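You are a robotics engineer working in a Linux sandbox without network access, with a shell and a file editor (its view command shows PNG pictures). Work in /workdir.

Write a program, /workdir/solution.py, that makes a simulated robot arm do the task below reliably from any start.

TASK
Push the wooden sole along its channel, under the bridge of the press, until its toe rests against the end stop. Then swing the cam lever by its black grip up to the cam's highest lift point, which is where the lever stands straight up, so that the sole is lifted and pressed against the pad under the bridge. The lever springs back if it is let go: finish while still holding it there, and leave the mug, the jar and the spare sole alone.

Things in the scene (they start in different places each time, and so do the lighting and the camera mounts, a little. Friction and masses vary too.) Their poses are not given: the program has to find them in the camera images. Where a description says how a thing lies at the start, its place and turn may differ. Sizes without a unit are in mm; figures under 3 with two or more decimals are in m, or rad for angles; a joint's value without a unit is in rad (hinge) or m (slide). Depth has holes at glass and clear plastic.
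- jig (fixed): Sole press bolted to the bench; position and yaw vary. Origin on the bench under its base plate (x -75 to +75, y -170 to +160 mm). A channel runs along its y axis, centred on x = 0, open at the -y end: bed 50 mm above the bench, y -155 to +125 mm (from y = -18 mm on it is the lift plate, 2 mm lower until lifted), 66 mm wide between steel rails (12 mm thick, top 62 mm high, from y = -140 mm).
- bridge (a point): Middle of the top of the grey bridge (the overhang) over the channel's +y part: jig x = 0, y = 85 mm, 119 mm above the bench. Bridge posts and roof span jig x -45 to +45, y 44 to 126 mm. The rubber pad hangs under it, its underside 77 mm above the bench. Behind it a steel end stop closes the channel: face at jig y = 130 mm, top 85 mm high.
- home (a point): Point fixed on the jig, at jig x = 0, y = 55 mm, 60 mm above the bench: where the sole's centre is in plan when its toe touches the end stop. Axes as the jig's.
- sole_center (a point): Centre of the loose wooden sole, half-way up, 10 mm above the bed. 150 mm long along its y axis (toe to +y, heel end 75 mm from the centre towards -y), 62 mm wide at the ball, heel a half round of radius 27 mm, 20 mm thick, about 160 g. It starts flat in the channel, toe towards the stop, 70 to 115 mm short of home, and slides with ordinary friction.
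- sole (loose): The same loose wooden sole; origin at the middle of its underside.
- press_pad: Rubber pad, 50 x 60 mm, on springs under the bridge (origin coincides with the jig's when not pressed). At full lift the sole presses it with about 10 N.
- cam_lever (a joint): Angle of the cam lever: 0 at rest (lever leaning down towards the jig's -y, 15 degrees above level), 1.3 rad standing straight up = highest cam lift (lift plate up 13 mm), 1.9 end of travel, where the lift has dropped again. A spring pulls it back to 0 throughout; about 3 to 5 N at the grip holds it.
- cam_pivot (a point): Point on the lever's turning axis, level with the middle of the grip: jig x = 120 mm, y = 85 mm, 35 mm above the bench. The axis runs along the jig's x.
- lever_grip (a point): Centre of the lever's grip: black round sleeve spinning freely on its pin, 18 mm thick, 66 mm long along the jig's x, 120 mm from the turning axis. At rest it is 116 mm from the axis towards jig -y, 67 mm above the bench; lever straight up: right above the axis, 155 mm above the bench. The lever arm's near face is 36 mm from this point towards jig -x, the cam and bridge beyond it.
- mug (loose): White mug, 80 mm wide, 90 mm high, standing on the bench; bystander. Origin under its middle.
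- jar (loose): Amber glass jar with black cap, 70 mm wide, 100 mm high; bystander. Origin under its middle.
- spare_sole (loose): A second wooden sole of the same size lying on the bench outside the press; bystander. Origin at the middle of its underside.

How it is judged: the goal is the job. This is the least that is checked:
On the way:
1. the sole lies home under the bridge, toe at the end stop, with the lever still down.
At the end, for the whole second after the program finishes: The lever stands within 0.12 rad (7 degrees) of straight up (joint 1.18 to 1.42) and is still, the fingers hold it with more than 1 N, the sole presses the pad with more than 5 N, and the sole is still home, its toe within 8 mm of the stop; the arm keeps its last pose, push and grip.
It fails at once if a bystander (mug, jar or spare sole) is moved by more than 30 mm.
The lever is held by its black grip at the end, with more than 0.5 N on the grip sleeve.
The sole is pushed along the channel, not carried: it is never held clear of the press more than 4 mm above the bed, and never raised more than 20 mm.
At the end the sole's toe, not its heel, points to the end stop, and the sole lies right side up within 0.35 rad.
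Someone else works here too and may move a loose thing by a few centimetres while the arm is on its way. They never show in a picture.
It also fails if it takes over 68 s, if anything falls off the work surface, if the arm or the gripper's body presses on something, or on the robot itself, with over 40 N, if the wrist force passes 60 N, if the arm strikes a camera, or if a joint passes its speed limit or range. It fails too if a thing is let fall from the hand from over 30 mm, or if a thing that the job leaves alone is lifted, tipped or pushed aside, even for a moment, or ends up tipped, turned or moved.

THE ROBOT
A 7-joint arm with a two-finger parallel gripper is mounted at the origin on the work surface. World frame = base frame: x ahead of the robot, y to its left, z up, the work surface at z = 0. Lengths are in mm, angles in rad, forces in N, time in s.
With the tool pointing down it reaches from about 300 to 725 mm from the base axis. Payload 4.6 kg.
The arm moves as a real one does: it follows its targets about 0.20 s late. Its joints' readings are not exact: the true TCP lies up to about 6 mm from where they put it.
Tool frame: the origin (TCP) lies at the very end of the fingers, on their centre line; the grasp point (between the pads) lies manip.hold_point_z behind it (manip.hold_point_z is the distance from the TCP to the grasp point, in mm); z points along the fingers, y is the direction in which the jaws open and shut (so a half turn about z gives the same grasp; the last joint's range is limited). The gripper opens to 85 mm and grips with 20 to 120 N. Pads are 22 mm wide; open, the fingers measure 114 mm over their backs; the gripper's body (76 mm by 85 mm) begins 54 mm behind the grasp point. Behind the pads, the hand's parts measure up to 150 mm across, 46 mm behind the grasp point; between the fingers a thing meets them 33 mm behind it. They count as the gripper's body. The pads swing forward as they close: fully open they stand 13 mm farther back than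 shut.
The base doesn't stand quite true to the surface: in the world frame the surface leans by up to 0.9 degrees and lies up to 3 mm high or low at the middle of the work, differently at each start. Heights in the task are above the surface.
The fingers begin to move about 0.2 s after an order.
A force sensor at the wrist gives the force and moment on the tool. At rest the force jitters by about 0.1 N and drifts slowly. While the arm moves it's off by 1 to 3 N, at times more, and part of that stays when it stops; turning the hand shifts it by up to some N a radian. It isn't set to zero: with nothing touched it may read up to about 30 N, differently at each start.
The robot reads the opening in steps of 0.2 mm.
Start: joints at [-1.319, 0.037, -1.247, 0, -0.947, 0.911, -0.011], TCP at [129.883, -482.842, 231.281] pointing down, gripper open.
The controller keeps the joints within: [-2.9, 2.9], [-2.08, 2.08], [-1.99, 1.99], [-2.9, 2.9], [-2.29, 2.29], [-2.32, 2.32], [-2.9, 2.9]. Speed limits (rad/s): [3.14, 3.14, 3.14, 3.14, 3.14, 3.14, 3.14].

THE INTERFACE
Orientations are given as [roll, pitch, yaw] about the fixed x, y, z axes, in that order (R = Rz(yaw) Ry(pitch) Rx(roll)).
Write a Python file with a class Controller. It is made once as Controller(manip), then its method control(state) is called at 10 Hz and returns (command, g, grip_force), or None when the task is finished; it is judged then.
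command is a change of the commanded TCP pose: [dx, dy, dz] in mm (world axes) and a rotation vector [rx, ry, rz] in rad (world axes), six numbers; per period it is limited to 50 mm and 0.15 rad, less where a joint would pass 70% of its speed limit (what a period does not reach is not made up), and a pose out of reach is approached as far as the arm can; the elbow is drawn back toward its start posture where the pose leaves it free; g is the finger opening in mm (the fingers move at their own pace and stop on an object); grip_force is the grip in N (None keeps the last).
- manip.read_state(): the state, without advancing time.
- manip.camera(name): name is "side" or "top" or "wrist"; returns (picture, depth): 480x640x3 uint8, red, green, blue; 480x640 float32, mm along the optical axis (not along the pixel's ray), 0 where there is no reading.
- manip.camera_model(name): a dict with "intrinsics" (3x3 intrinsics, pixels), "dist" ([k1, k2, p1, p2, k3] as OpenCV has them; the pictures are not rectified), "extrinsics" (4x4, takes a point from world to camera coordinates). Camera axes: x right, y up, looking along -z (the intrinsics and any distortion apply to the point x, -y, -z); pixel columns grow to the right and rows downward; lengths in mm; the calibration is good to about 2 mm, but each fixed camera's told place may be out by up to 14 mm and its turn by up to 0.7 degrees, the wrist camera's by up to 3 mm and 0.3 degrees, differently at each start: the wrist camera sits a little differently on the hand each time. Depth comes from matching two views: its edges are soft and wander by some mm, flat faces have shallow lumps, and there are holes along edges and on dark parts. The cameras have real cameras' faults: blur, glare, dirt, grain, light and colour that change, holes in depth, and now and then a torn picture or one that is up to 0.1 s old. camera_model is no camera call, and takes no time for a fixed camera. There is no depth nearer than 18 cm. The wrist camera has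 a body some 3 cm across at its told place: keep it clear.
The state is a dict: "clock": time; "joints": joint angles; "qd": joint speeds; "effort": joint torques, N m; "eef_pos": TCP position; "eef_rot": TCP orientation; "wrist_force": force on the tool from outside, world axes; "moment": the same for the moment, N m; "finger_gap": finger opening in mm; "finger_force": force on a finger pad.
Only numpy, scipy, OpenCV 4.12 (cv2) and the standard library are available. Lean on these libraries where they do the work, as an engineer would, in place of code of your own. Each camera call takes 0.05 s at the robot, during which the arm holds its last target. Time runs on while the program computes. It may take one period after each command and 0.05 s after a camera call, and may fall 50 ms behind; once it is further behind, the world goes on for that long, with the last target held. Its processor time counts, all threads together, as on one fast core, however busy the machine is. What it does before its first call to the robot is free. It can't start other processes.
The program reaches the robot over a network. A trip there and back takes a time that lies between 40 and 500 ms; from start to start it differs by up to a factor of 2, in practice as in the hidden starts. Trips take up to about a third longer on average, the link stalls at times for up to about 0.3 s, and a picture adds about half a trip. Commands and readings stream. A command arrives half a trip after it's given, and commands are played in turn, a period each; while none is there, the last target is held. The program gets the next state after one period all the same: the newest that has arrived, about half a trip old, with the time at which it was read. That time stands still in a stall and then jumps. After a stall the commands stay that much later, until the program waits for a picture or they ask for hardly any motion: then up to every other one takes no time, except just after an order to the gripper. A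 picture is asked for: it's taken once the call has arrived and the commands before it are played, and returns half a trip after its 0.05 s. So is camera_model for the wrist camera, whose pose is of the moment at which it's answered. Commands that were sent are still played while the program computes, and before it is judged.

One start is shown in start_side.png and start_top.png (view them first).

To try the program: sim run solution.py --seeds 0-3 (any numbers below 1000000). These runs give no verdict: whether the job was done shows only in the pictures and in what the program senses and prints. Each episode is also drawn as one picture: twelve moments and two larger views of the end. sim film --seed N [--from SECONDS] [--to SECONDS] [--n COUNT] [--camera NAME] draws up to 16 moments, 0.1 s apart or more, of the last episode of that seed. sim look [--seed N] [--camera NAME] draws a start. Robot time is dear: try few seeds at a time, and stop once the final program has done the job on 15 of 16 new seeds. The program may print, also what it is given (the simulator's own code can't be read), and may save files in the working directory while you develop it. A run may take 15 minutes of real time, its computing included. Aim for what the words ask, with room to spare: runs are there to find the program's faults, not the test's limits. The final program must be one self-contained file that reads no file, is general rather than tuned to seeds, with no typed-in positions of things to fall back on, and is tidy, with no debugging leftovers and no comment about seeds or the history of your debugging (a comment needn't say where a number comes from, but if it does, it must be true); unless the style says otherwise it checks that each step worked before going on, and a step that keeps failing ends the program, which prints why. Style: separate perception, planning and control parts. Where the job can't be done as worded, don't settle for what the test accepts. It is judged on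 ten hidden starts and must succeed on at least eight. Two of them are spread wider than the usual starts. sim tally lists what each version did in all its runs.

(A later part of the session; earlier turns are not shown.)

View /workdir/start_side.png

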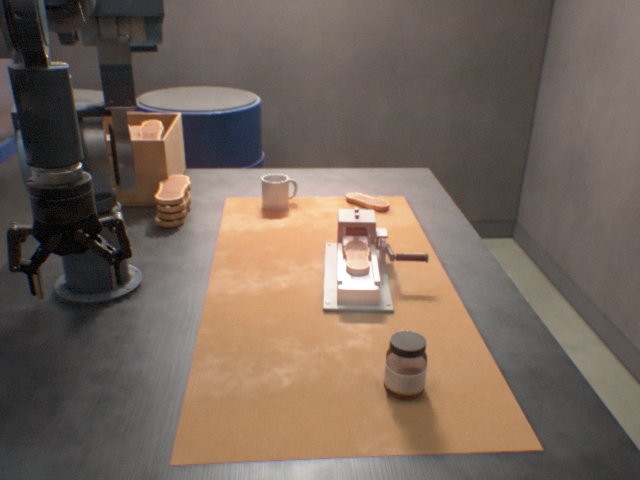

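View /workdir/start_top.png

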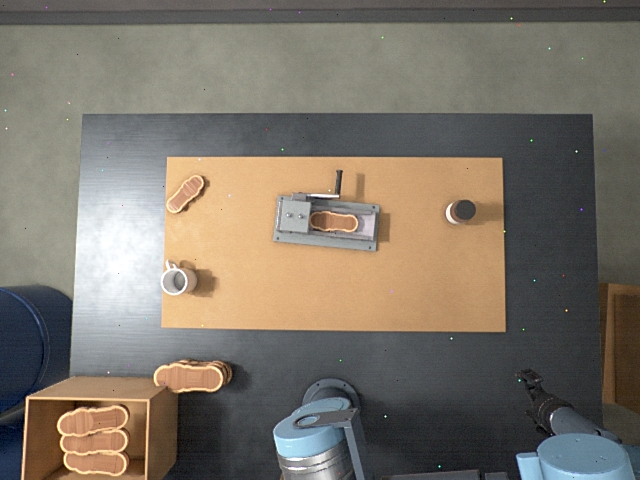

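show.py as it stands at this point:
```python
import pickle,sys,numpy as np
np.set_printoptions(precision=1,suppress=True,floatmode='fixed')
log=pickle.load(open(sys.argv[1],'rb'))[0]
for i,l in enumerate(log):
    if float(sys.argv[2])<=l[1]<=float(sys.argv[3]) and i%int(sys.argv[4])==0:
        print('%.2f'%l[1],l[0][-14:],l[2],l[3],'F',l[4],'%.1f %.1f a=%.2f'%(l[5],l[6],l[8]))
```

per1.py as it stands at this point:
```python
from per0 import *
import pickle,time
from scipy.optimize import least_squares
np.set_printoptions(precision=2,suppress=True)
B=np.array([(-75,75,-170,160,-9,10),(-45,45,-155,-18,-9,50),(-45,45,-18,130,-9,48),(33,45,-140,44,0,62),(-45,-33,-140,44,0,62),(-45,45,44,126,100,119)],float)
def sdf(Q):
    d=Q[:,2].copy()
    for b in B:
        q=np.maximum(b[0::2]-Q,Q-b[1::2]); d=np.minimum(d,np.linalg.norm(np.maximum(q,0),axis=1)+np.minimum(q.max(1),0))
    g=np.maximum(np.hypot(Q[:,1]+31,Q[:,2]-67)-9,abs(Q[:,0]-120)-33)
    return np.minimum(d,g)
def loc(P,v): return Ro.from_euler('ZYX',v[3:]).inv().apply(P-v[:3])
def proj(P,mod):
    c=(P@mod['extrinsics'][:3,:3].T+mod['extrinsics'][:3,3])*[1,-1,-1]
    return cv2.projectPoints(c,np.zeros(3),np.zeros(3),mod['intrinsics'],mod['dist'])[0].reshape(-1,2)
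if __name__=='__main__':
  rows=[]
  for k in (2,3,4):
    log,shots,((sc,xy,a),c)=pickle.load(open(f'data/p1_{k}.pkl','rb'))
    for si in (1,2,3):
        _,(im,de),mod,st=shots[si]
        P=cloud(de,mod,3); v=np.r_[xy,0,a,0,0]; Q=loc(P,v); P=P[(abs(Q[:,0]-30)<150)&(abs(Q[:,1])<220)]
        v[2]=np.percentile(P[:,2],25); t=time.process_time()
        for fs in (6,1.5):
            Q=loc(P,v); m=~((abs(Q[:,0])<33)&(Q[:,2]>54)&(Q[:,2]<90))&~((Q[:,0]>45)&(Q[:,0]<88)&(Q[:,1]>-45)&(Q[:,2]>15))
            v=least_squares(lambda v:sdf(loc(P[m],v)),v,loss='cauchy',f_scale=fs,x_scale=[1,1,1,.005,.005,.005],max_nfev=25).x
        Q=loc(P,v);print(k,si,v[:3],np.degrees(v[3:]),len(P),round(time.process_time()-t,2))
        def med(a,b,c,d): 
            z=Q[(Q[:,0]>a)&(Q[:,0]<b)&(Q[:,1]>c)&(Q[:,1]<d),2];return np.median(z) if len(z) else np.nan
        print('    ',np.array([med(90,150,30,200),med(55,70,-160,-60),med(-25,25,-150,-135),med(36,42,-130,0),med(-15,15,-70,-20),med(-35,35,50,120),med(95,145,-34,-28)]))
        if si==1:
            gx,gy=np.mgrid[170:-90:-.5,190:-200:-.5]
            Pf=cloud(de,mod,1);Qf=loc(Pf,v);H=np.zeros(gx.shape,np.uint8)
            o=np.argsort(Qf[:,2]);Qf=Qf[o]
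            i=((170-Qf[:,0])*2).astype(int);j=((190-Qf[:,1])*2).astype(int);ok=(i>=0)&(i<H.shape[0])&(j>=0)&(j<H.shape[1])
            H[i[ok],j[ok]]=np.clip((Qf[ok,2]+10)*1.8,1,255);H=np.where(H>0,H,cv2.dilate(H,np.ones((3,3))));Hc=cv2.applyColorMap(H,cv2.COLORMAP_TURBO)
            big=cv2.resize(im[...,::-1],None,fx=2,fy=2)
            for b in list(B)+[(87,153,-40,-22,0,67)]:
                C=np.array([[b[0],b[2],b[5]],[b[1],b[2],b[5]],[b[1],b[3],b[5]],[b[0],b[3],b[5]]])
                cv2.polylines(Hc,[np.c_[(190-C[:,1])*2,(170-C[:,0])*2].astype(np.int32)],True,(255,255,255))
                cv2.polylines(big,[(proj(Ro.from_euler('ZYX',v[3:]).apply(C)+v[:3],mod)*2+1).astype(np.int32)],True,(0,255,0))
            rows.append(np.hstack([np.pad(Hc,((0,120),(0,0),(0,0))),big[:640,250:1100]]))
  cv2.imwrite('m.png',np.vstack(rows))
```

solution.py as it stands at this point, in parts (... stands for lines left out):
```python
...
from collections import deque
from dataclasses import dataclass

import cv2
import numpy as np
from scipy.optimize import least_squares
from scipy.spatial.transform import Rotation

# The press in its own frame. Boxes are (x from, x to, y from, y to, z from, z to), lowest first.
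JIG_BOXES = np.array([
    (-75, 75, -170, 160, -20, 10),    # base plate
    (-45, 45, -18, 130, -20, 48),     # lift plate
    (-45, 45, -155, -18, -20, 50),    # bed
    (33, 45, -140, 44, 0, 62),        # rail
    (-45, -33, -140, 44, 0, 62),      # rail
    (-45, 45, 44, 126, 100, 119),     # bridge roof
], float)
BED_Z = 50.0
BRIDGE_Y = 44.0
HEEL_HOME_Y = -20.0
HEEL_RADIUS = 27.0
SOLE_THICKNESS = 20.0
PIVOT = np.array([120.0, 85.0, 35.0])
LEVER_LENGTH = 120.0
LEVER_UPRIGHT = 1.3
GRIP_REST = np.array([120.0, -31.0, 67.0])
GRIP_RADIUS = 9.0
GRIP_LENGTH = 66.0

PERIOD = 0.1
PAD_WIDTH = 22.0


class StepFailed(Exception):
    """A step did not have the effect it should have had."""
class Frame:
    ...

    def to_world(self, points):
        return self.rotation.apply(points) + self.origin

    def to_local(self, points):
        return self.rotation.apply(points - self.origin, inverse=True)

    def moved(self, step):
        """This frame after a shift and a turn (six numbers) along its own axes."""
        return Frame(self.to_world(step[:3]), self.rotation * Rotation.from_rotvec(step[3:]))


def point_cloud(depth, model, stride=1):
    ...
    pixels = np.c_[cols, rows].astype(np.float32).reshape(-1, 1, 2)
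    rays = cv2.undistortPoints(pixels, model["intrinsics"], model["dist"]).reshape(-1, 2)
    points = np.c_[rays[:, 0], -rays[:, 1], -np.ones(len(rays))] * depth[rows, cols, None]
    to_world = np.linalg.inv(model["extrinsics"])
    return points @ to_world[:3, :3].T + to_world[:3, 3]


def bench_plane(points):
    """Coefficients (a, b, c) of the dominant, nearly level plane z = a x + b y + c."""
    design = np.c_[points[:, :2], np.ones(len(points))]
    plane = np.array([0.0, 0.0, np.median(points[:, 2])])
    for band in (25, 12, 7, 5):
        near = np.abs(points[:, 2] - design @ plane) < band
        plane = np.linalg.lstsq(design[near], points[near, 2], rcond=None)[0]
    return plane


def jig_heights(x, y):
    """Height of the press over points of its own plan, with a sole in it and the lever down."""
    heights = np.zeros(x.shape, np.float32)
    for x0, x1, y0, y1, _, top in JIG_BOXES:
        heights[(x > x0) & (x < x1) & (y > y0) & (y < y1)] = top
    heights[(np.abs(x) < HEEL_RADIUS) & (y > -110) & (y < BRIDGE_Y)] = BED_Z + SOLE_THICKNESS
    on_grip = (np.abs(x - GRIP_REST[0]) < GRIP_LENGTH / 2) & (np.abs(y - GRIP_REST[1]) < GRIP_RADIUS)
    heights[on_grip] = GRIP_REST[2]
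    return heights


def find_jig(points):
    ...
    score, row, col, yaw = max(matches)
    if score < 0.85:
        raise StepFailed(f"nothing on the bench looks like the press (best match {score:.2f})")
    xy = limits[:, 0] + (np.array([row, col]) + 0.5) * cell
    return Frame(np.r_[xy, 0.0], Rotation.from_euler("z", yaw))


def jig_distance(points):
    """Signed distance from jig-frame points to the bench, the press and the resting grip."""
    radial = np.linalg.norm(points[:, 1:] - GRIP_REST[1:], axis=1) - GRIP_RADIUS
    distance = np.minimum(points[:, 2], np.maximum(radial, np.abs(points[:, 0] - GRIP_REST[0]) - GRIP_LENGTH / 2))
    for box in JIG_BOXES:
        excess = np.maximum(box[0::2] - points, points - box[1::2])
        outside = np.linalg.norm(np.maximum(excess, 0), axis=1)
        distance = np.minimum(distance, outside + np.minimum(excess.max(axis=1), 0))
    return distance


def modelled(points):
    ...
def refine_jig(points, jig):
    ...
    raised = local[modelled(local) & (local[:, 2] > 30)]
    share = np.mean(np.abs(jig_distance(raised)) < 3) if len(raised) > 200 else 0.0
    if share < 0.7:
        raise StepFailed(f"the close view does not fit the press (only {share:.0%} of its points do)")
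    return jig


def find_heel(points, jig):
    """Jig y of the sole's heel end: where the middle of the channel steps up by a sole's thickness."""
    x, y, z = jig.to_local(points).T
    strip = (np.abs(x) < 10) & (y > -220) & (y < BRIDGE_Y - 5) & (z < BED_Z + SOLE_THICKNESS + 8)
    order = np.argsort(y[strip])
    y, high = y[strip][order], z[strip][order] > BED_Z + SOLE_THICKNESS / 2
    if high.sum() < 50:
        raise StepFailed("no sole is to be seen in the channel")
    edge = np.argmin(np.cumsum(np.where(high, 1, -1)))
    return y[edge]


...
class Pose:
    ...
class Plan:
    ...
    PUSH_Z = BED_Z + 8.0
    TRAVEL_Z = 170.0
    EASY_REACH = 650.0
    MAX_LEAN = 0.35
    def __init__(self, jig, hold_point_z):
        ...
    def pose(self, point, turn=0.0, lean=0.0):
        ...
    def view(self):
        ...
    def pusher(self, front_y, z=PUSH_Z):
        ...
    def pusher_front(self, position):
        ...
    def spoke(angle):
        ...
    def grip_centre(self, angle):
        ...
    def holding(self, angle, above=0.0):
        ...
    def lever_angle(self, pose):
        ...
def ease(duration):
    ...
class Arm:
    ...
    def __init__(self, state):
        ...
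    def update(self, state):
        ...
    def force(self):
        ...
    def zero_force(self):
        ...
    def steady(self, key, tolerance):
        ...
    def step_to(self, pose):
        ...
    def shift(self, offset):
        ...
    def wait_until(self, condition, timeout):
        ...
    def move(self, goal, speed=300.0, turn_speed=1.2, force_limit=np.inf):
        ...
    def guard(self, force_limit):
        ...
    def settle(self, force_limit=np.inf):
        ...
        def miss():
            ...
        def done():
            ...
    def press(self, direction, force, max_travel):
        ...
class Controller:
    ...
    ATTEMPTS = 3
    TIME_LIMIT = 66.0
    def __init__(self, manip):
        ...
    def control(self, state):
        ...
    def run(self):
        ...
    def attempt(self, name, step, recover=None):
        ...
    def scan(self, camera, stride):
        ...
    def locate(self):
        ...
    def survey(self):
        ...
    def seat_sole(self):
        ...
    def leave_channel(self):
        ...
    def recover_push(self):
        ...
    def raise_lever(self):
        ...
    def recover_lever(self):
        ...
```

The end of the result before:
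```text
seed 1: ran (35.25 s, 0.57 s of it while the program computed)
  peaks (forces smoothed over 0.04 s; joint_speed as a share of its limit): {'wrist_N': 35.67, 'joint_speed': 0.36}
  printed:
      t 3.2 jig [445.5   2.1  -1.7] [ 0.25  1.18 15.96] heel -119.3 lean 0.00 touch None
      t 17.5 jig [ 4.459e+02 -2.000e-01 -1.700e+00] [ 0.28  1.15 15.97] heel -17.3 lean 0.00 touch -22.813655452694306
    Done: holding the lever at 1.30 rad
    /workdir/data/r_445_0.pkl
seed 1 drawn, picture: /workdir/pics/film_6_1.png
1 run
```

```bash
cd /workdir; python3 show.py data/r_445_0.pkl 9 15.5 1;python3 show.py data/r_445_0.pkl 21 40 2
```

View /workdir/pics/film_6_1.png

```text
9.03 seat_sole/move [   0.0 -146.4   58.0] [  -0.0 -163.8   58.1] F [-0.1 -0.4 -0.4] 0.0 0.0 a=-0.10
9.12 seat_sole/move [  -0.0 -141.5   58.0] [  -0.0 -160.7   58.1] F [-0.3  0.1  0.0] 0.0 0.0 a=-0.10
9.23 seat_sole/move [   0.0 -136.3   58.0] [  -0.0 -156.9   58.2] F [ 0.3 -0.1  0.1] 0.0 0.0 a=-0.10
9.30 seat_sole/move [   0.0 -130.9   58.0] [  -0.1 -154.3   58.2] F [ 0.4  0.1 -0.0] 0.0 0.0 a=-0.10
9.43 seat_sole/move [   0.0 -125.3   58.0] [  -0.1 -149.0   58.2] F [-0.1  0.2 -0.3] 0.0 0.0 a=-0.09
9.52 seat_sole/move [  -0.0 -119.5   58.0] [  -0.1 -144.7   58.2] F [-0.2 -0.0 -0.0] 0.0 0.0 a=-0.09
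9.62 seat_sole/move [   0.0 -113.6   58.0] [  -0.1 -139.2   58.2] F [-0.2 -0.5  0.3] 0.0 0.0 a=-0.09
9.73 seat_sole/move [  -0.0 -107.7   58.0] [  -0.0 -133.4   58.2] F [ 0.2 -0.3  0.0] 0.0 0.0 a=-0.08
9.81 seat_sole/move [  -0.0 -101.7   58.0] [  -0.0 -129.3   58.2] F [ 0.1 -3.6  0.2] 0.0 0.9 a=-0.08
9.93 seat_sole/move [ -0.0 -95.7  58.0] [   0.0 -122.2   58.2] F [ 0.4 -0.4 -0.3] 0.0 0.2 a=-0.07
10.03 seat_sole/move [  0.0 -89.9  58.0] [   0.0 -116.4   58.2] F [ 0.2 -0.7 -0.1] 0.0 0.2 a=-0.07
10.10 seat_sole/move [ -0.0 -84.1  58.0] [   0.0 -112.4   58.2] F [ 0.6 -0.6 -0.1] 0.0 0.2 a=-0.06
10.23 seat_sole/move [ -0.0 -78.5  58.0] [   0.1 -104.5   58.2] F [ 0.0 -0.8  1.0] 0.0 0.2 a=-0.05
10.33 seat_sole/move [ -0.0 -73.1  58.0] [  0.1 -98.6  58.2] F [ 0.3 -1.0  0.2] 0.0 0.2 a=-0.05
10.42 seat_sole/move [ -0.0 -67.9  58.0] [  0.0 -93.6  58.2] F [-0.1 -0.4 -0.7] 0.0 0.2 a=-0.04
10.53 seat_sole/move [ -0.0 -63.0  58.0] [ -0.0 -86.8  58.1] F [ 0.0 -0.8 -0.9] 0.0 0.2 a=-0.03
10.63 seat_sole/move [ -0.0 -58.4  58.0] [  0.0 -81.2  58.1] F [ 0.2 -0.6 -1.0] 0.0 0.2 a=-0.02
10.72 seat_sole/move [  0.0 -54.2  58.0] [  0.0 -76.2  58.1] F [-0.2 -0.5 -0.9] 0.0 0.2 a=-0.02
10.81 seat_sole/move [ -0.0 -50.4  58.0] [  0.0 -71.7  58.2] F [-0.4  0.0 -0.7] 0.0 0.2 a=-0.01
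10.93 seat_sole/move [  0.0 -47.1  58.0] [  0.0 -65.5  58.2] F [ 0.0 -0.3 -0.1] 0.0 0.2 a=0.00
11.01 seat_sole/move [ -0.0 -44.3  58.0] [  0.0 -61.9  58.2] F [-0.3 -0.5 -0.6] 0.0 0.2 a=0.01
11.12 seat_sole/move [ -0.0 -42.1  58.0] [  0.0 -56.8  58.2] F [ 0.1 -0.3 -0.7] 0.0 0.2 a=0.02
11.22 seat_sole/move [ -0.0 -40.4  58.0] [  0.0 -52.8  58.2] F [-0.0 -0.2 -0.4] 0.0 0.2 a=0.02
11.33 seat_sole/move [ -0.0 -39.4  58.0] [ -0.0 -49.0  58.2] F [ 0.1  0.2 -0.4] 0.0 0.2 a=0.03
11.42 seat_sole/move [ -0.0 -39.0  58.0] [ -0.0 -46.5  58.2] F [ 0.2 -0.3 -0.8] 0.0 0.2 a=0.04
11.53 tle/wait_until [ -0.0 -39.0  58.0] [ -0.0 -43.5  58.1] F [-0.0 -0.8 -0.4] 0.0 0.2 a=0.04
11.62 tle/wait_until [ -0.0 -39.0  58.0] [ -0.0 -41.8  58.2] F [-0.2 -0.5 -0.6] 0.0 0.1 a=0.05
11.73 tle/wait_until [ -0.0 -39.0  58.0] [ -0.0 -40.3  58.2] F [-0.0 -0.6 -0.6] 0.0 0.2 a=0.05
11.82 tle/wait_until [ -0.0 -39.0  58.0] [ -0.0 -39.7  58.2] F [ 0.0 -0.4 -0.5] 0.0 0.2 a=0.05
11.93 tle/wait_until [ -0.0 -39.0  58.0] [ -0.0 -39.4  58.2] F [ 0.1 -0.6 -0.5] 0.0 0.2 a=0.05
12.03 eat_sole/press [ -0.0 -38.5  58.0] [ -0.1 -39.2  58.1] F [ 0.1 -0.7 -0.6] 0.0 0.2 a=0.05
12.13 eat_sole/press [ -0.0 -38.0  58.0] [ -0.1 -39.2  58.1] F [-0.1 -0.6 -0.5] 0.0 0.2 a=0.05
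12.23 eat_sole/press [ -0.0 -37.5  58.0] [ -0.1 -39.2  58.1] F [-0.0 -0.5 -0.3] 0.0 0.2 a=0.05
12.32 eat_sole/press [ -0.0 -37.1  58.0] [ -0.1 -39.1  58.1] F [ 0.2 -0.6 -0.4] 0.0 0.2 a=0.05
12.43 eat_sole/press [ -0.0 -36.7  58.0] [ -0.1 -38.7  58.1] F [-0.1 -0.8 -0.3] 0.0 0.2 a=0.06
12.53 eat_sole/press [ -0.0 -36.4  58.0] [ -0.1 -38.4  58.1] F [-0.1 -0.6 -0.2] 0.0 0.2 a=0.06
12.62 eat_sole/press [ -0.0 -35.9  58.0] [ -0.1 -37.9  58.1] F [ 0.0 -0.4 -0.2] 0.0 0.2 a=0.06
12.72 eat_sole/press [ -0.0 -35.4  58.0] [ -0.0 -37.4  58.1] F [-0.2 -0.5 -0.3] 0.0 0.2 a=0.06
12.83 eat_sole/press [ -0.0 -35.0  58.0] [  0.0 -37.0  58.1] F [-0.1 -0.4 -0.4] 0.0 0.2 a=0.06
12.93 eat_sole/press [ -0.0 -34.7  58.0] [  0.0 -36.7  58.1] F [ 0.1 -0.3 -0.4] 0.0 0.2 a=0.06
13.03 eat_sole/press [ -0.0 -34.2  58.0] [  0.0 -36.2  58.2] F [ 0.0 -0.4 -0.3] 0.0 0.2 a=0.06
13.12 eat_sole/press [ -0.0 -33.9  58.0] [  0.0 -35.9  58.2] F [ 0.3 -0.2 -0.2] 0.0 0.2 a=0.06
13.23 eat_sole/press [ -0.0 -33.4  58.0] [  0.0 -35.4  58.2] F [ 0.1 -0.5 -0.3] 0.0 0.2 a=0.06
13.30 eat_sole/press [ -0.0 -33.2  58.0] [  0.0 -35.2  58.2] F [ 0.0 -0.2 -0.2] 0.0 0.2 a=0.06
13.43 eat_sole/press [ -0.0 -32.7  58.0] [  0.1 -34.6  58.2] F [-0.0 -0.3 -0.3] 0.0 0.2 a=0.07
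13.53 eat_sole/press [ -0.0 -32.2  58.0] [  0.1 -34.2  58.2] F [ 0.0 -0.4 -0.3] 0.0 0.2 a=0.07
13.63 eat_sole/press [ -0.0 -31.9  58.0] [  0.1 -33.9  58.2] F [-0.2 -5.6 -1.0] 0.0 2.6 a=0.07
13.73 e_channel/move [ -0.0 -33.5  58.0] [  0.2 -33.8  58.3] F [-0.1 -9.9 -1.0] 0.0 4.9 a=0.07
13.83 e_channel/move [ -0.0 -36.9  58.0] [  0.2 -33.7  58.4] F [  0.1 -12.4  -1.0] 0.0 6.0 a=0.07
13.91 e_channel/move [ -0.0 -40.4  58.0] [  0.1 -33.7  58.5] F [  0.0 -14.1  -0.9] 0.0 6.9 a=0.07
14.03 e_channel/move [  0.0 -41.9  58.0] [  0.1 -33.7  58.5] F [  0.1 -13.7  -1.1] 0.0 6.9 a=0.07
14.12 e_channel/move [  0.0 -41.9  61.8] [ -0.1 -34.0  58.3] F [ 0.3 -3.2 -1.0] 0.0 1.6 a=0.07
14.23 e_channel/move [  0.0 -41.9  72.1] [ -0.7 -35.2  57.8] F [-0.1  0.1  0.3] 0.0 0.0 a=0.06
14.31 e_channel/move [  0.0 -41.9  87.0] [ -0.4 -37.3  57.9] F [ 0.1 -0.1 -0.1] 0.0 0.0 a=0.06
14.42 e_channel/move [  0.0 -41.9 104.7] [ -0.2 -39.8  58.4] F [-0.3  0.0 -0.8] 0.0 0.0 a=0.05
14.53 e_channel/move [  0.0 -41.9 123.3] [  0.3 -41.2  61.5] F [-0.1  0.4 -0.9] 0.0 0.0 a=0.07
14.63 e_channel/move [  0.0 -41.9 141.0] [  0.1 -41.6  69.9] F [ 0.2  0.0 -0.7] 0.0 0.0 a=0.13
14.71 e_channel/move [  0.0 -41.9 155.9] [  0.2 -41.7  79.1] F [ 0.1  0.3 -0.6] 0.0 0.0 a=0.19
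14.82 e_channel/move [  0.0 -41.9 166.2] [  0.5 -41.9  97.0] F [ 0.2 -0.7 -0.3] 0.0 0.0 a=0.30
14.93 e_channel/move [  0.0 -41.9 170.0] [  0.5 -42.1 114.3] F [-0.2 -0.7 -0.5] 0.0 0.0 a=0.39
15.03 ey/survey/move [  0.0 -41.8 170.5] [  0.6 -42.2 132.9] F [-0.0 -1.1  0.1] 0.0 0.0 a=0.47
15.12 ey/survey/move [  0.0 -41.6 172.1] [  0.6 -42.3 145.8] F [-0.4  0.1 -0.1] 0.0 0.0 a=0.52
15.23 ey/survey/move [  0.0 -41.2 174.6] [  0.4 -42.3 159.4] F [-0.4  0.3 -0.1] 0.0 0.0 a=0.57
15.33 ey/survey/move [  0.0 -40.7 177.8] [  0.2 -42.3 165.8] F [ 0.0 -0.3 -0.2] 0.0 0.0 a=0.59
15.43 ey/survey/move [  0.0 -40.1 181.7] [ -0.1 -42.2 168.9] F [-0.3 -0.3  0.5] 4.7 0.0 a=0.61
21.05 ise_lever/move [120.0 -30.6  54.8] [119.8 -30.7  74.4] F [ 0.1 -0.2  0.2] 54.9 0.0 a=0.19
21.24 ise_lever/move [120.0 -30.6  49.2] [119.9 -30.7  66.0] F [-0.0 -0.4 -0.1] 54.9 0.0 a=0.14
21.45 tle/wait_until [120.0 -30.6  48.4] [120.0 -30.7  57.0] F [ 0.1 -0.4  0.2] 54.9 0.0 a=0.07
21.65 tle/wait_until [120.0 -30.6  48.4] [119.9 -30.7  51.0] F [0.2 0.1 0.0] 54.9 0.0 a=0.02
21.82 tle/wait_until [120.0 -30.6  48.4] [120.0 -30.7  49.1] F [ 0.2 -0.0  0.3] 54.9 0.0 a=0.01
22.04 ver/wait_until [120.0 -30.6  48.4] [120.0 -30.7  48.7] F [ 0.1  0.1 -0.1] 54.9 0.0 a=0.00
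22.23 ver/wait_until [120.0 -30.6  48.4] [120.1 -30.7  48.6] F [ 0.0 -0.1 -0.1] 54.9 0.0 a=0.00
22.45 ver/wait_until [120.0 -30.6  48.4] [120.1 -30.7  48.6] F [-0.0 -0.1 -0.3] 50.4 0.0 a=0.00
22.64 ver/wait_until [120.0 -30.6  48.4] [120.2 -30.7  48.5] F [-0.2 -0.0 -0.0] 21.7 0.0 a=0.00
22.85 ver/wait_until [120.0 -30.6  48.4] [120.2 -31.6  48.5] F [ 1.3 -1.5 -2.0] 17.3 25.5 a=-0.00
23.05 ver/wait_until [120.0 -30.6  48.4] [120.1 -31.5  48.5] F [ 3.4 -4.3 -1.0] 17.3 25.7 a=-0.00
23.23 ver/wait_until [120.0 -30.6  48.4] [120.2 -31.5  48.5] F [ 3.7 -5.0 -0.5] 17.3 25.7 a=-0.00
23.44 ver/wait_until [120.0 -30.6  48.4] [120.1 -31.5  48.5] F [ 3.9 -5.2 -0.8] 17.3 25.7 a=-0.00
23.65 ver/wait_until [120.0 -30.6  48.4] [120.1 -31.5  48.4] F [ 3.9 -5.3 -0.5] 17.3 25.7 a=-0.00
23.83 ver/wait_until [120.0 -30.6  48.4] [120.2 -31.5  48.4] F [ 4.2 -5.6 -0.4] 17.3 25.7 a=-0.00
24.04 ver/wait_until [120.0 -30.6  48.4] [120.1 -31.5  48.4] F [ 4.3 -5.4 -0.4] 17.3 25.7 a=-0.00
24.25 ver/wait_until [120.0 -30.6  48.4] [120.1 -31.5  48.4] F [ 4.5 -5.6 -0.4] 17.3 25.7 a=-0.00
24.44 ver/wait_until [120.0 -30.6  48.4] [120.1 -31.5  48.4] F [ 4.5 -5.7 -0.6] 17.3 25.7 a=-0.00
24.64 raise_lever [120.0 -30.5  48.8] [120.1 -31.5  48.4] F [ 4.6 -5.8 -0.6] 17.3 25.7 a=-0.00
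24.85 raise_lever [120.0 -30.2  49.8] [120.1 -31.5  48.4] F [ 4.8 -6.0 -0.3] 17.3 25.7 a=-0.00
25.05 raise_lever [120.0 -29.7  51.5] [120.1 -31.5  48.5] F [ 4.5 -4.6 -0.8] 17.3 25.7 a=-0.00
25.22 raise_lever [120.0 -29.0  53.8] [120.2 -31.4  48.8] F [ 3.6 -5.4 -0.6] 17.3 25.7 a=0.00
25.45 raise_lever [120.0 -28.0  56.6] [120.1 -30.9  50.4] F [ 3.5 -5.5 -0.7] 17.3 25.7 a=0.01
25.64 raise_lever [120.0 -26.8  60.0] [120.1 -30.3  52.4] F [ 3.7 -5.2 -0.7] 17.3 25.7 a=0.03
25.84 raise_lever [120.0 -25.2  63.7] [120.1 -29.3  55.1] F [ 4.0 -4.5 -0.8] 17.3 25.7 a=0.06
26.05 raise_lever [120.0 -23.4  67.8] [120.2 -28.1  58.4] F [ 4.1 -4.8 -0.6] 17.3 25.7 a=0.09
26.25 raise_lever [120.0 -21.2  72.2] [120.2 -26.6  62.0] F [ 4.1 -4.6 -1.2] 17.3 25.7 a=0.12
26.45 raise_lever [120.0 -18.6  76.8] [120.1 -24.7  66.0] F [ 3.5 -4.0 -1.2] 17.3 25.7 a=0.15
26.65 raise_lever [120.0 -15.7  81.6] [120.2 -22.6  70.3] F [ 3.7 -3.8 -0.8] 17.3 25.7 a=0.19
26.80 raise_lever [120.0 -12.4  86.5] [120.2 -20.7  73.7] F [ 3.3 -3.7 -1.0] 17.3 25.7 a=0.23
27.05 raise_lever [120.0  -8.6  91.3] [120.2 -17.3  79.2] F [ 4.0 -2.3 -1.1] 17.3 25.6 a=0.28
27.25 raise_lever [120.0  -4.5  96.2] [120.2 -15.1  82.6] F [ 4.3 -2.5 -1.5] 17.3 25.6 a=0.31
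27.45 raise_lever [120.0  -0.1 100.9] [120.2 -11.8  87.1] F [ 4.7 -2.0 -2.5] 17.3 25.6 a=0.36
27.62 raise_lever [120.0   4.7 105.5] [120.2  -8.6  91.1] F [ 4.9 -1.7 -1.9] 17.3 25.5 a=0.40
27.84 raise_lever [120.0   9.7 109.8] [120.2  -3.8  96.5] F [ 4.9 -1.2 -2.8] 17.3 25.5 a=0.46
28.05 raise_lever [120.0  15.1 113.8] [120.2   0.9 101.3] F [ 5.6 -0.7 -3.6] 17.3 25.4 a=0.52
28.25 raise_lever [120.0  20.6 117.5] [120.2   5.9 105.7] F [ 5.5 -0.6 -4.3] 17.3 25.3 a=0.58
28.45 raise_lever [120.0  26.2 120.9] [120.3  11.1 109.9] F [ 6.3 -0.3 -5.8] 17.3 25.2 a=0.63
28.65 raise_lever [120.0  32.0 124.0] [120.3  16.5 113.7] F [ 6.3 -0.3 -6.6] 17.3 25.1 a=0.69
28.83 raise_lever [120.0  37.7 126.6] [120.3  21.6 117.0] F [ 7.4  0.6 -7.9] 17.3 25.0 a=0.74
29.04 raise_lever [120.0  43.4 128.9] [120.3  27.6 120.3] F [ 8.1  0.6 -9.4] 17.3 24.9 a=0.80
29.23 raise_lever [120.0  49.0 130.8] [120.3  32.9 123.0] F [  7.8   1.3 -10.9] 17.3 24.7 a=0.85
29.43 raise_lever [120.0  54.4 132.3] [120.3  38.8 125.6] F [  9.3   0.9 -12.1] 17.3 24.6 a=0.90
29.63 raise_lever [120.0  59.6 133.6] [120.4  44.5 127.7] F [ 10.2   0.3 -13.4] 17.3 24.5 a=0.95
29.84 raise_lever [120.0  64.4 134.5] [120.4  50.3 129.5] F [ 10.4   0.1 -14.8] 17.3 24.3 a=1.00
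30.05 raise_lever [120.0  68.8 135.2] [120.4  55.8 130.9] F [ 10.7   0.2 -16.1] 17.3 24.2 a=1.05
30.25 raise_lever [120.0  72.8 135.7] [120.4  60.8 132.0] F [ 11.3   0.2 -18.0] 17.3 24.0 a=1.09
30.44 raise_lever [120.0  76.4 136.0] [120.4  65.3 132.8] F [ 12.2  -0.4 -21.0] 17.3 23.8 a=1.13
30.63 raise_lever [120.0  79.4 136.2] [120.4  69.4 133.5] F [ 11.9  -1.0 -25.2] 17.3 23.4 a=1.17
30.83 raise_lever [120.0  81.8 136.3] [120.4  73.2 133.9] F [ 11.6  -1.4 -28.2] 17.3 23.1 a=1.20
31.04 raise_lever [120.0  83.5 136.3] [120.5  76.7 134.1] F [ 12.0  -1.8 -29.3] 17.3 23.0 a=1.23
31.25 raise_lever [120.0  84.6 136.3] [120.4  79.5 134.2] F [ 13.2  -2.2 -30.0] 17.3 22.9 a=1.25
31.44 raise_lever [120.0  85.0 136.3] [120.4  81.6 134.3] F [ 13.7  -3.0 -30.6] 17.3 22.8 a=1.27
31.64 ver/wait_until [120.0  85.0 136.3] [120.4  83.2 134.3] F [ 14.3  -3.2 -31.5] 17.3 22.8 a=1.28
31.85 ver/wait_until [120.0  85.0 136.3] [120.5  84.2 134.3] F [ 14.5  -3.3 -31.7] 17.3 22.8 a=1.29
32.03 ver/wait_until [120.0  85.0 136.3] [120.4  84.4 134.3] F [ 14.6  -3.5 -31.9] 17.3 22.7 a=1.30
32.23 ver/wait_until [120.0  85.0 136.3] [120.4  84.4 134.3] F [ 14.8  -3.6 -31.7] 17.3 22.7 a=1.30
32.44 ver/wait_until [120.0  85.0 136.3] [120.4  84.4 134.3] F [ 14.8  -3.7 -32.0] 17.3 22.7 a=1.30
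32.64 ver/wait_until [120.0  85.0 136.3] [120.4  84.4 134.3] F [ 15.2  -3.3 -31.9] 17.3 22.7 a=1.30
32.82 ver/wait_until [120.0  85.0 136.3] [120.4  84.4 134.3] F [ 15.3  -3.4 -31.8] 17.3 22.7 a=1.30
33.05  [120.0  85.0 136.3] [120.4  84.4 134.3] F [ 15.4  -3.7 -31.8] 17.3 22.7 a=1.30
```

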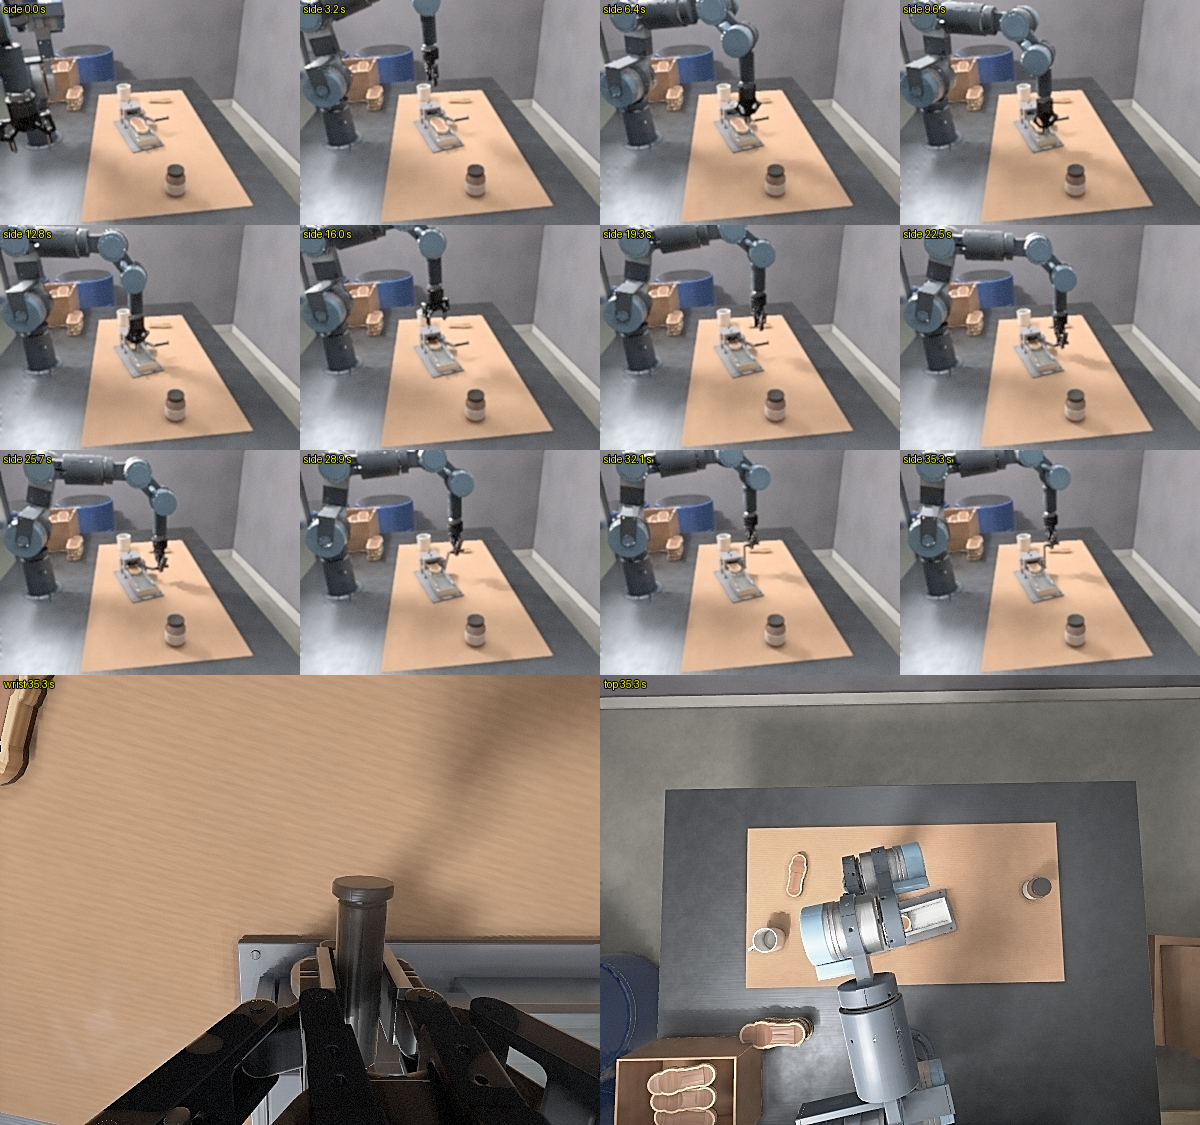

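```bash
cd /workdir; cat > t.py <<'E'
from solution import *
import pickle,time
np.set_printoptions(precision=2,suppress=True)
log,shots,o,r=pickle.load(open('data/r_445_0.pkl','rb'))
J=Frame(o,Rotation.from_rotvec(r)); rng=np.random.default_rng(0); ims=[]
for n,im,de,mod in shots[1:3]:
    P=point_cloud(de,mod)
    for i in range(5):
        j0=J.moved(np.r_[rng.uniform(-22,22,2),rng.uniform(-8,8),0,0,rng.uniform(-.06,.06)])
        j=refine_jig(P[::13],j0); print(J.to_local(j.origin),np.degrees((J.rotation.inv()*j.rotation).as_rotvec()),find_heel(P,j))
    Q=J.to_local(P); H=np.zeros((600,1700,3),np.uint8)
    for (a,b),c in (((-10,10),(0,255,0)),((55,70),(0,0,255)),((95,150),(255,255,0)),((35,43),(255,0,255))):
        q=Q[(Q[:,0]>a)&(Q[:,0]<b)&(abs(Q[:,1])<205)]; H[np.clip(550-q[:,2]*4,0,599).astype(int),(850+4*q[:,1]).astype(int)]=c
    for b in JIG_BOXES: cv2.rectangle(H,(int(850+4*b[2]),int(550-4*b[5])),(int(850+4*b[3]),int(550-4*b[4])),(128,128,128))
    cv2.circle(H,(850-124,550-268),36,(128,128,128))
    ims.append(H)
cv2.imwrite('m.png',np.vstack(ims))
E
python3 t.py
```

View /workdir/m.png

```text
[ 0.28  2.27 -0.03] [-0.02  0.04 -0.02] -119.34789959503368
[ 0.3   2.46 -0.03] [-0.02  0.04 -0.01] -119.53766038230434
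[ 0.27  2.27 -0.03] [-0.02  0.04 -0.01] -119.35174828360631
[ 0.32  2.45 -0.03] [-0.02  0.04 -0.03] -119.5352035855858
[ 0.3   2.46 -0.03] [-0.02  0.04 -0.02] -119.53629207658297
[ 0.06  0.02 -0.  ] [ 0.   -0.   -0.03] -17.29813874549453
[ 0. -0. -0.] [-0. -0. -0.] -17.276707147271523
[ 0.02 -0.01 -0.  ] [ 0.   -0.   -0.01] -17.26673020433426
[ 0.28  0.77 -0.01] [-0.   -0.   -0.19] -18.064145742883053
[ 0. -0. -0.] [-0. -0. -0.] -17.276730904237112
```

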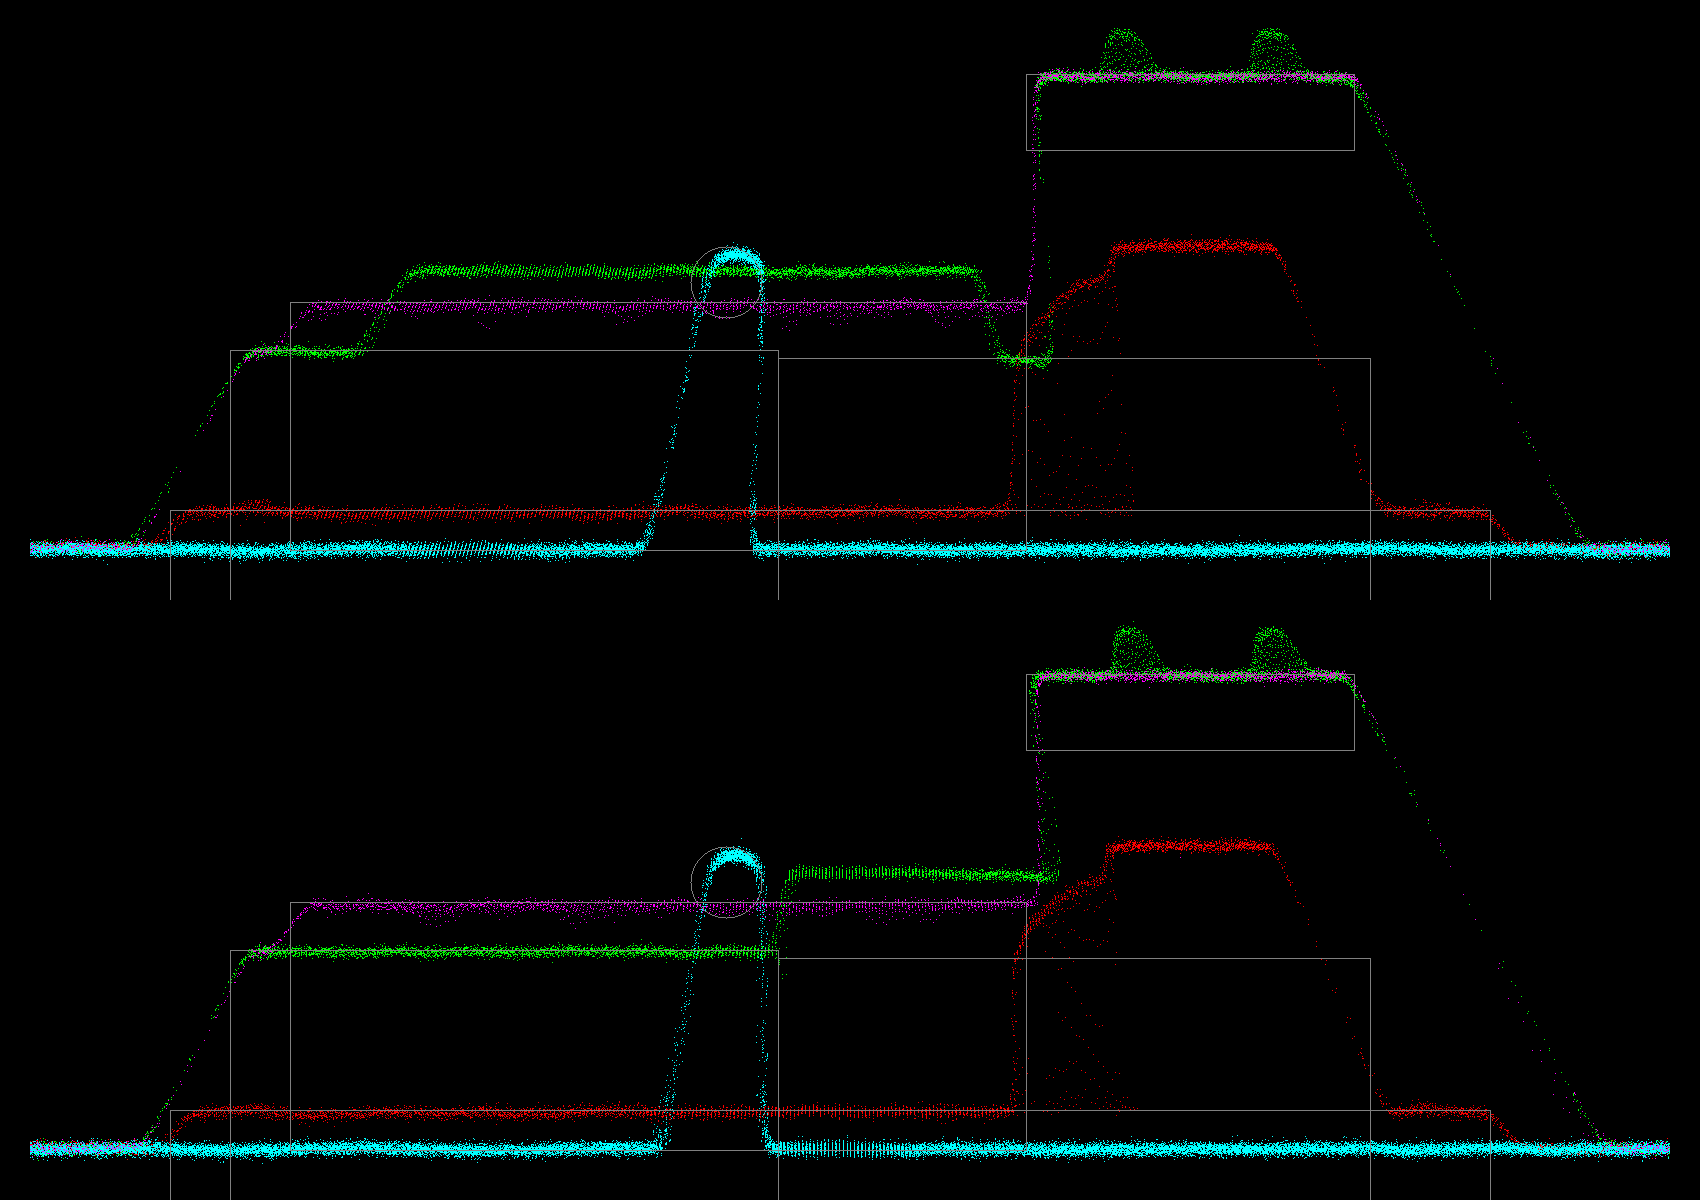

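```bash
cd /workdir; cat > ed.py <<'E'
s=open('solution.py').read()
def between(a,b,new):
    global s
    i=s.index(a); j=s.index(b,i) if b else len(s)
    s=s[:i]+new+s[j:]
between('# The press in its own','BED_Z','''# The press in its own frame. Boxes are (x from, x to, y from, y to, z from, z to), lowest first.
JIG_BOXES = np.array([
    (-75, 75, -170, 160, 0, 10),      # base plate
    (-45, 45, -18, 125, 0, 48),       # lift plate
    (-45, 45, -155, -18, 0, 50),      # bed
    (33, 45, -140, 44, 0, 62),        # rail
    (-45, -33, -140, 44, 0, 62),      # rail
    (87, 160, -40, -22, 62, 73),      # grip at rest, with its end cap
    (-45, 45, 44, 126, 48, 119),      # bridge
], np.float32)
# Spaces whose content is not modelled.
UNMODELLED_BOXES = np.array([
    (-31, 31, -200, 50, 50, 72),      # the sole, anywhere in the channel
    (49, 88, -46, 115, 12, 80),       # cam and lever arm
], np.float32)
''')
s=s.replace("GRIP_REST = np.array([120.0, -31.0, 67.0])\nGRIP_RADIUS = 9.0\nGRIP_LENGTH = 66.0\n","GRIP_THICKNESS = 18.0\n")
between('    def moved(','def bench_plane','''    def moved(self, dx, dy, yaw):
        """This frame after a shift and a turn in its own plane."""
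        return Frame(self.to_world([dx, dy, 0.0]), self.rotation * Rotation.from_euler("z", yaw))


class Scan:
    """A depth picture as world rays from the camera's eye: a pixel's point is eye + depth * ray."""

    def __init__(self, depth, model, stride):
        self.depth = depth[::stride, ::stride]
        self.valid = self.depth > 0
        if self.valid.mean() < 0.2:
            raise StepFailed("the picture has hardly any depth readings")
        rows, cols = stride * np.indices(self.depth.shape, np.float32)
        pixels = np.stack([cols, rows], axis=-1).reshape(-1, 1, 2)
        flat = cv2.undistortPoints(pixels, model["intrinsics"], model["dist"]).reshape(-1, 2)
        to_world = np.linalg.inv(model["extrinsics"])
        rays = np.c_[flat[:, 0], -flat[:, 1], -np.ones(len(flat))] @ to_world[:3, :3].T
        self.eye = to_world[:3, 3]
        self.rays = rays.reshape(*self.depth.shape, 3)
        self.points = self.eye + self.rays[self.valid] * self.depth[self.valid, None]


''')
between('    on_grip =','    return heights','')
between('def jig_distance','def find_heel','''def box_depth(eye, rays, boxes):
    """Depth at which each ray (3 x n) first meets one of the boxes; infinite where it meets none."""
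    depth = np.full(rays.shape[1], np.inf, np.float32)
    inverse = 1 / np.where(rays == 0, np.float32(1e-9), rays)
    for box in boxes:
        low, high = ((corner - eye)[:, None] * inverse for corner in (box[0::2], box[1::2]))
        enter, leave = np.minimum(low, high).max(axis=0), np.maximum(low, high).min(axis=0)
        depth = np.where(enter < leave, np.minimum(depth, enter), depth)
    return depth


def render(eye, rays, jig):
    """Depths that these world rays (n x 3) would read of the bench and the press at this pose."""
    eye = jig.to_local(eye).astype(np.float32)
    rays = (jig.rotation.as_matrix().T @ rays.T).astype(np.float32)
    return np.minimum(-eye[2] / rays[2], box_depth(eye, rays, JIG_BOXES))


def stand_on_bench(jig, points):
    """The same place and yaw, with the height and tilt of the bench among these points."""
    x, y, z = jig.to_local(points).T
    bench = points[(np.abs(x) < 260) & (np.abs(y) < 320) & (z < 30) & ((np.abs(x) > 100) | (np.abs(y) > 195))]
    if len(bench) < 1000:
        raise StepFailed("the wrist camera does not see the bench round the press")
    a, b, c = bench_plane(bench[::4])
    rotation, _ = Rotation.align_vectors([[-a, -b, 1.0], jig.rotation.apply([1.0, 0.0, 0.0])],
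                                         [[0.0, 0.0, 1.0], [1.0, 0.0, 0.0]], weights=[np.inf, 1.0])
    x, y, _ = jig.origin
    return Frame(np.array([x, y, a * x + b * y + c]), rotation)


def align_jig(scan, jig, blur):
    """Slide and turn the press until its rendered depths match the scan.

    The difference is blurred, so soft and wandering depth edges do not bias the result.
    Returns the new pose and the share of the press's pixels that agree with it.
    """
    eye = jig.to_local(scan.eye)
    rays = jig.rotation.as_matrix().T @ scan.rays.reshape(-1, 3).T
    surroundings = [np.array([-110, 185, -205, 195, 0, 75]), np.array([-75, 75, 15, 155, 0, 119])]
    used = np.isfinite(box_depth(eye, rays, surroundings))
    used &= box_depth(eye, rays, UNMODELLED_BOXES) >= box_depth(eye, rays, JIG_BOXES)
    used = used.reshape(scan.valid.shape) & scan.valid
    if used.sum() < 2000:
        raise StepFailed("the wrist camera does not see the press")
    rays, depth = scan.rays[used], scan.depth[used]
    unit = np.array([1.0, 1.0, 0.007])

    def residual(step):
        difference = np.zeros(used.shape, np.float32)
        difference[used] = np.clip(depth - render(scan.eye, rays, jig.moved(*step * unit)), -130, 130)
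        return cv2.GaussianBlur(difference, (0, 0), blur)[used][::3].astype(float)

    def jacobian(step):
        return np.column_stack([(residual(step + d) - residual(step - d)) / 3 for d in 1.5 * np.eye(3)])

    fit = least_squares(residual, np.zeros(3), jacobian, loss="soft_l1", f_scale=5.0, x_scale=10.0, max_nfev=5)
    jig = jig.moved(*fit.x * unit)
    expected = render(scan.eye, rays, jig)
    raised = jig.to_local(scan.eye + rays * expected[:, None])[:, 2] > 5
    return jig, np.mean(np.abs(depth - expected)[raised] < 6)


def refine_jig(scan, jig):
    """Exact pose of the press, from a close view and a rough pose."""
    jig = stand_on_bench(jig, scan.points)
    for blur in (6.0, 2.0):
        jig, agreement = align_jig(scan, jig, blur)
    if agreement < 0.55:
        raise StepFailed(f"the close view does not fit the press (only {agreement:.0%} of it does)")
    return jig


''')
s=s.replace("high.sum() < 50","high.sum() < 25")
open('solution.py','w').write(s)
E
python3 ed.py; cat > t.py <<'E'
from solution import *
import solution,pickle,time
np.set_printoptions(precision=2,suppress=True)
rng=np.random.default_rng(0)
log,shots,o,r=pickle.load(open('data/r_445_0.pkl','rb'))
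sets=[(shots[0][2:],[s[2:] for s in shots[1:3]])]
for k in (2,3,4):
    sh=pickle.load(open(f'data/p1_{k}.pkl','rb'))[1]; sets.append(((sh[0][1][1],sh[0][2]),[(s[1][1],s[2]) for s in sh[1:3]]))
for top,ws in sets:
    J=find_jig(Scan(*top,1).points); print('coarse',J.origin)
    for w in ws:
        S=Scan(*w,2)
        for i in range(4):
            t=time.process_time()
            j=refine_jig(S,J.moved(*rng.uniform(-15,15,2)*(i>0),rng.uniform(-.06,.06)*(i>0))); t=time.process_time()-t
            print(j.origin,np.degrees(j.rotation.as_euler('xyz')),'heel %.1f ag %.2f t %.2f'%(find_heel(S.points,j),align_jig(S,j,2.)[1],t))
E
OMP_NUM_THREADS=1 python3 t.py
```

```text
coarse [441.  21.   0.]
[446.45   2.51  -1.38] [ 0.24  1.25 15.85] heel -118.2 ag 0.84 t 0.12
[446.5    2.58  -1.4 ] [ 0.23  1.24 15.8 ] heel -118.2 ag 0.84 t 0.11
[446.45   2.66  -1.4 ] [ 0.24  1.25 15.84] heel -118.3 ag 0.84 t 0.11
[446.35   2.63  -1.4 ] [ 0.23  1.25 15.84] heel -118.3 ag 0.84 t 0.10
[446.32   1.96  -1.26] [ 0.26  1.26 15.88] heel -18.5 ag 0.85 t 0.10
[446.33   1.82  -1.27] [ 0.25  1.25 16.06] heel -18.2 ag 0.85 t 0.11
[446.38   2.13  -1.26] [ 0.26  1.25 15.91] heel -18.7 ag 0.85 t 0.10
[446.25   2.14  -1.26] [ 0.26  1.25 15.93] heel -18.7 ag 0.86 t 0.11
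coarse [573. -27.   0.]
[566.2  -25.34  -4.3 ] [ 0.28 -0.28  4.2 ] heel -117.7 ag 0.84 t 0.11
[566.1  -25.34  -4.29] [ 0.28 -0.27  4.21] heel -117.7 ag 0.84 t 0.12
[566.15 -25.32  -4.29] [ 0.28 -0.28  4.19] heel -117.7 ag 0.84 t 0.12
[566.08 -25.36  -4.29] [ 0.28 -0.27  4.23] heel -117.7 ag 0.84 t 0.12
[566.34 -25.55  -4.08] [ 0.26 -0.26  4.13] heel -117.7 ag 0.86 t 0.14
[566.38 -25.53  -4.08] [ 0.26 -0.26  4.13] heel -117.7 ag 0.86 t 0.13
[566.37 -25.52  -4.09] [ 0.26 -0.26  4.12] heel -117.7 ag 0.86 t 0.13
[566.03 -25.52  -4.07] [ 0.26 -0.25  4.11] heel -117.8 ag 0.86 t 0.14
coarse [441.  21.   0.]
[446.12   2.31  -1.32] [ 0.22  1.26 15.86] heel -120.1 ag 0.84 t 0.13
[445.9    2.29  -1.32] [ 0.22  1.25 15.85] heel -120.2 ag 0.85 t 0.12
[446.     2.35  -1.32] [ 0.22  1.26 15.81] heel -120.2 ag 0.84 t 0.11
[446.19   2.25  -1.33] [ 0.23  1.26 15.89] heel -120.0 ag 0.84 t 0.13
[446.82   1.82  -1.21] [ 0.2   1.27 15.84] heel -118.5 ag 0.85 t 0.14
[446.57   1.87  -1.22] [ 0.21  1.27 15.82] heel -119.8 ag 0.85 t 0.13
[446.62   1.85  -1.21] [ 0.2   1.27 15.82] heel -119.7 ag 0.85 t 0.14
[446.72   1.91  -1.21] [ 0.2   1.27 15.8 ] heel -119.8 ag 0.85 t 0.13
coarse [459.  75.   0.]
[438.59  66.25  -5.03] [  0.24   0.39 -11.51] heel -105.6 ag 0.86 t 0.11
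[438.5   66.37  -5.03] [  0.23   0.4  -11.44] heel -105.7 ag 0.87 t 0.11
[438.46  66.2   -5.01] [  0.24   0.41 -11.51] heel -105.5 ag 0.87 t 0.12
[438.55  66.2   -5.03] [  0.24   0.4  -11.46] heel -105.5 ag 0.87 t 0.11
[438.68  66.44  -4.65] [  0.24   0.44 -11.55] heel -106.8 ag 0.85 t 0.13
[438.69  66.55  -4.65] [  0.23   0.44 -11.59] heel -106.9 ag 0.85 t 0.13
[438.73  66.5   -4.65] [  0.24   0.44 -11.62] heel -106.8 ag 0.85 t 0.13
[438.24  66.52  -4.65] [  0.23   0.43 -11.54] heel -106.8 ag 0.85 t 0.14
```

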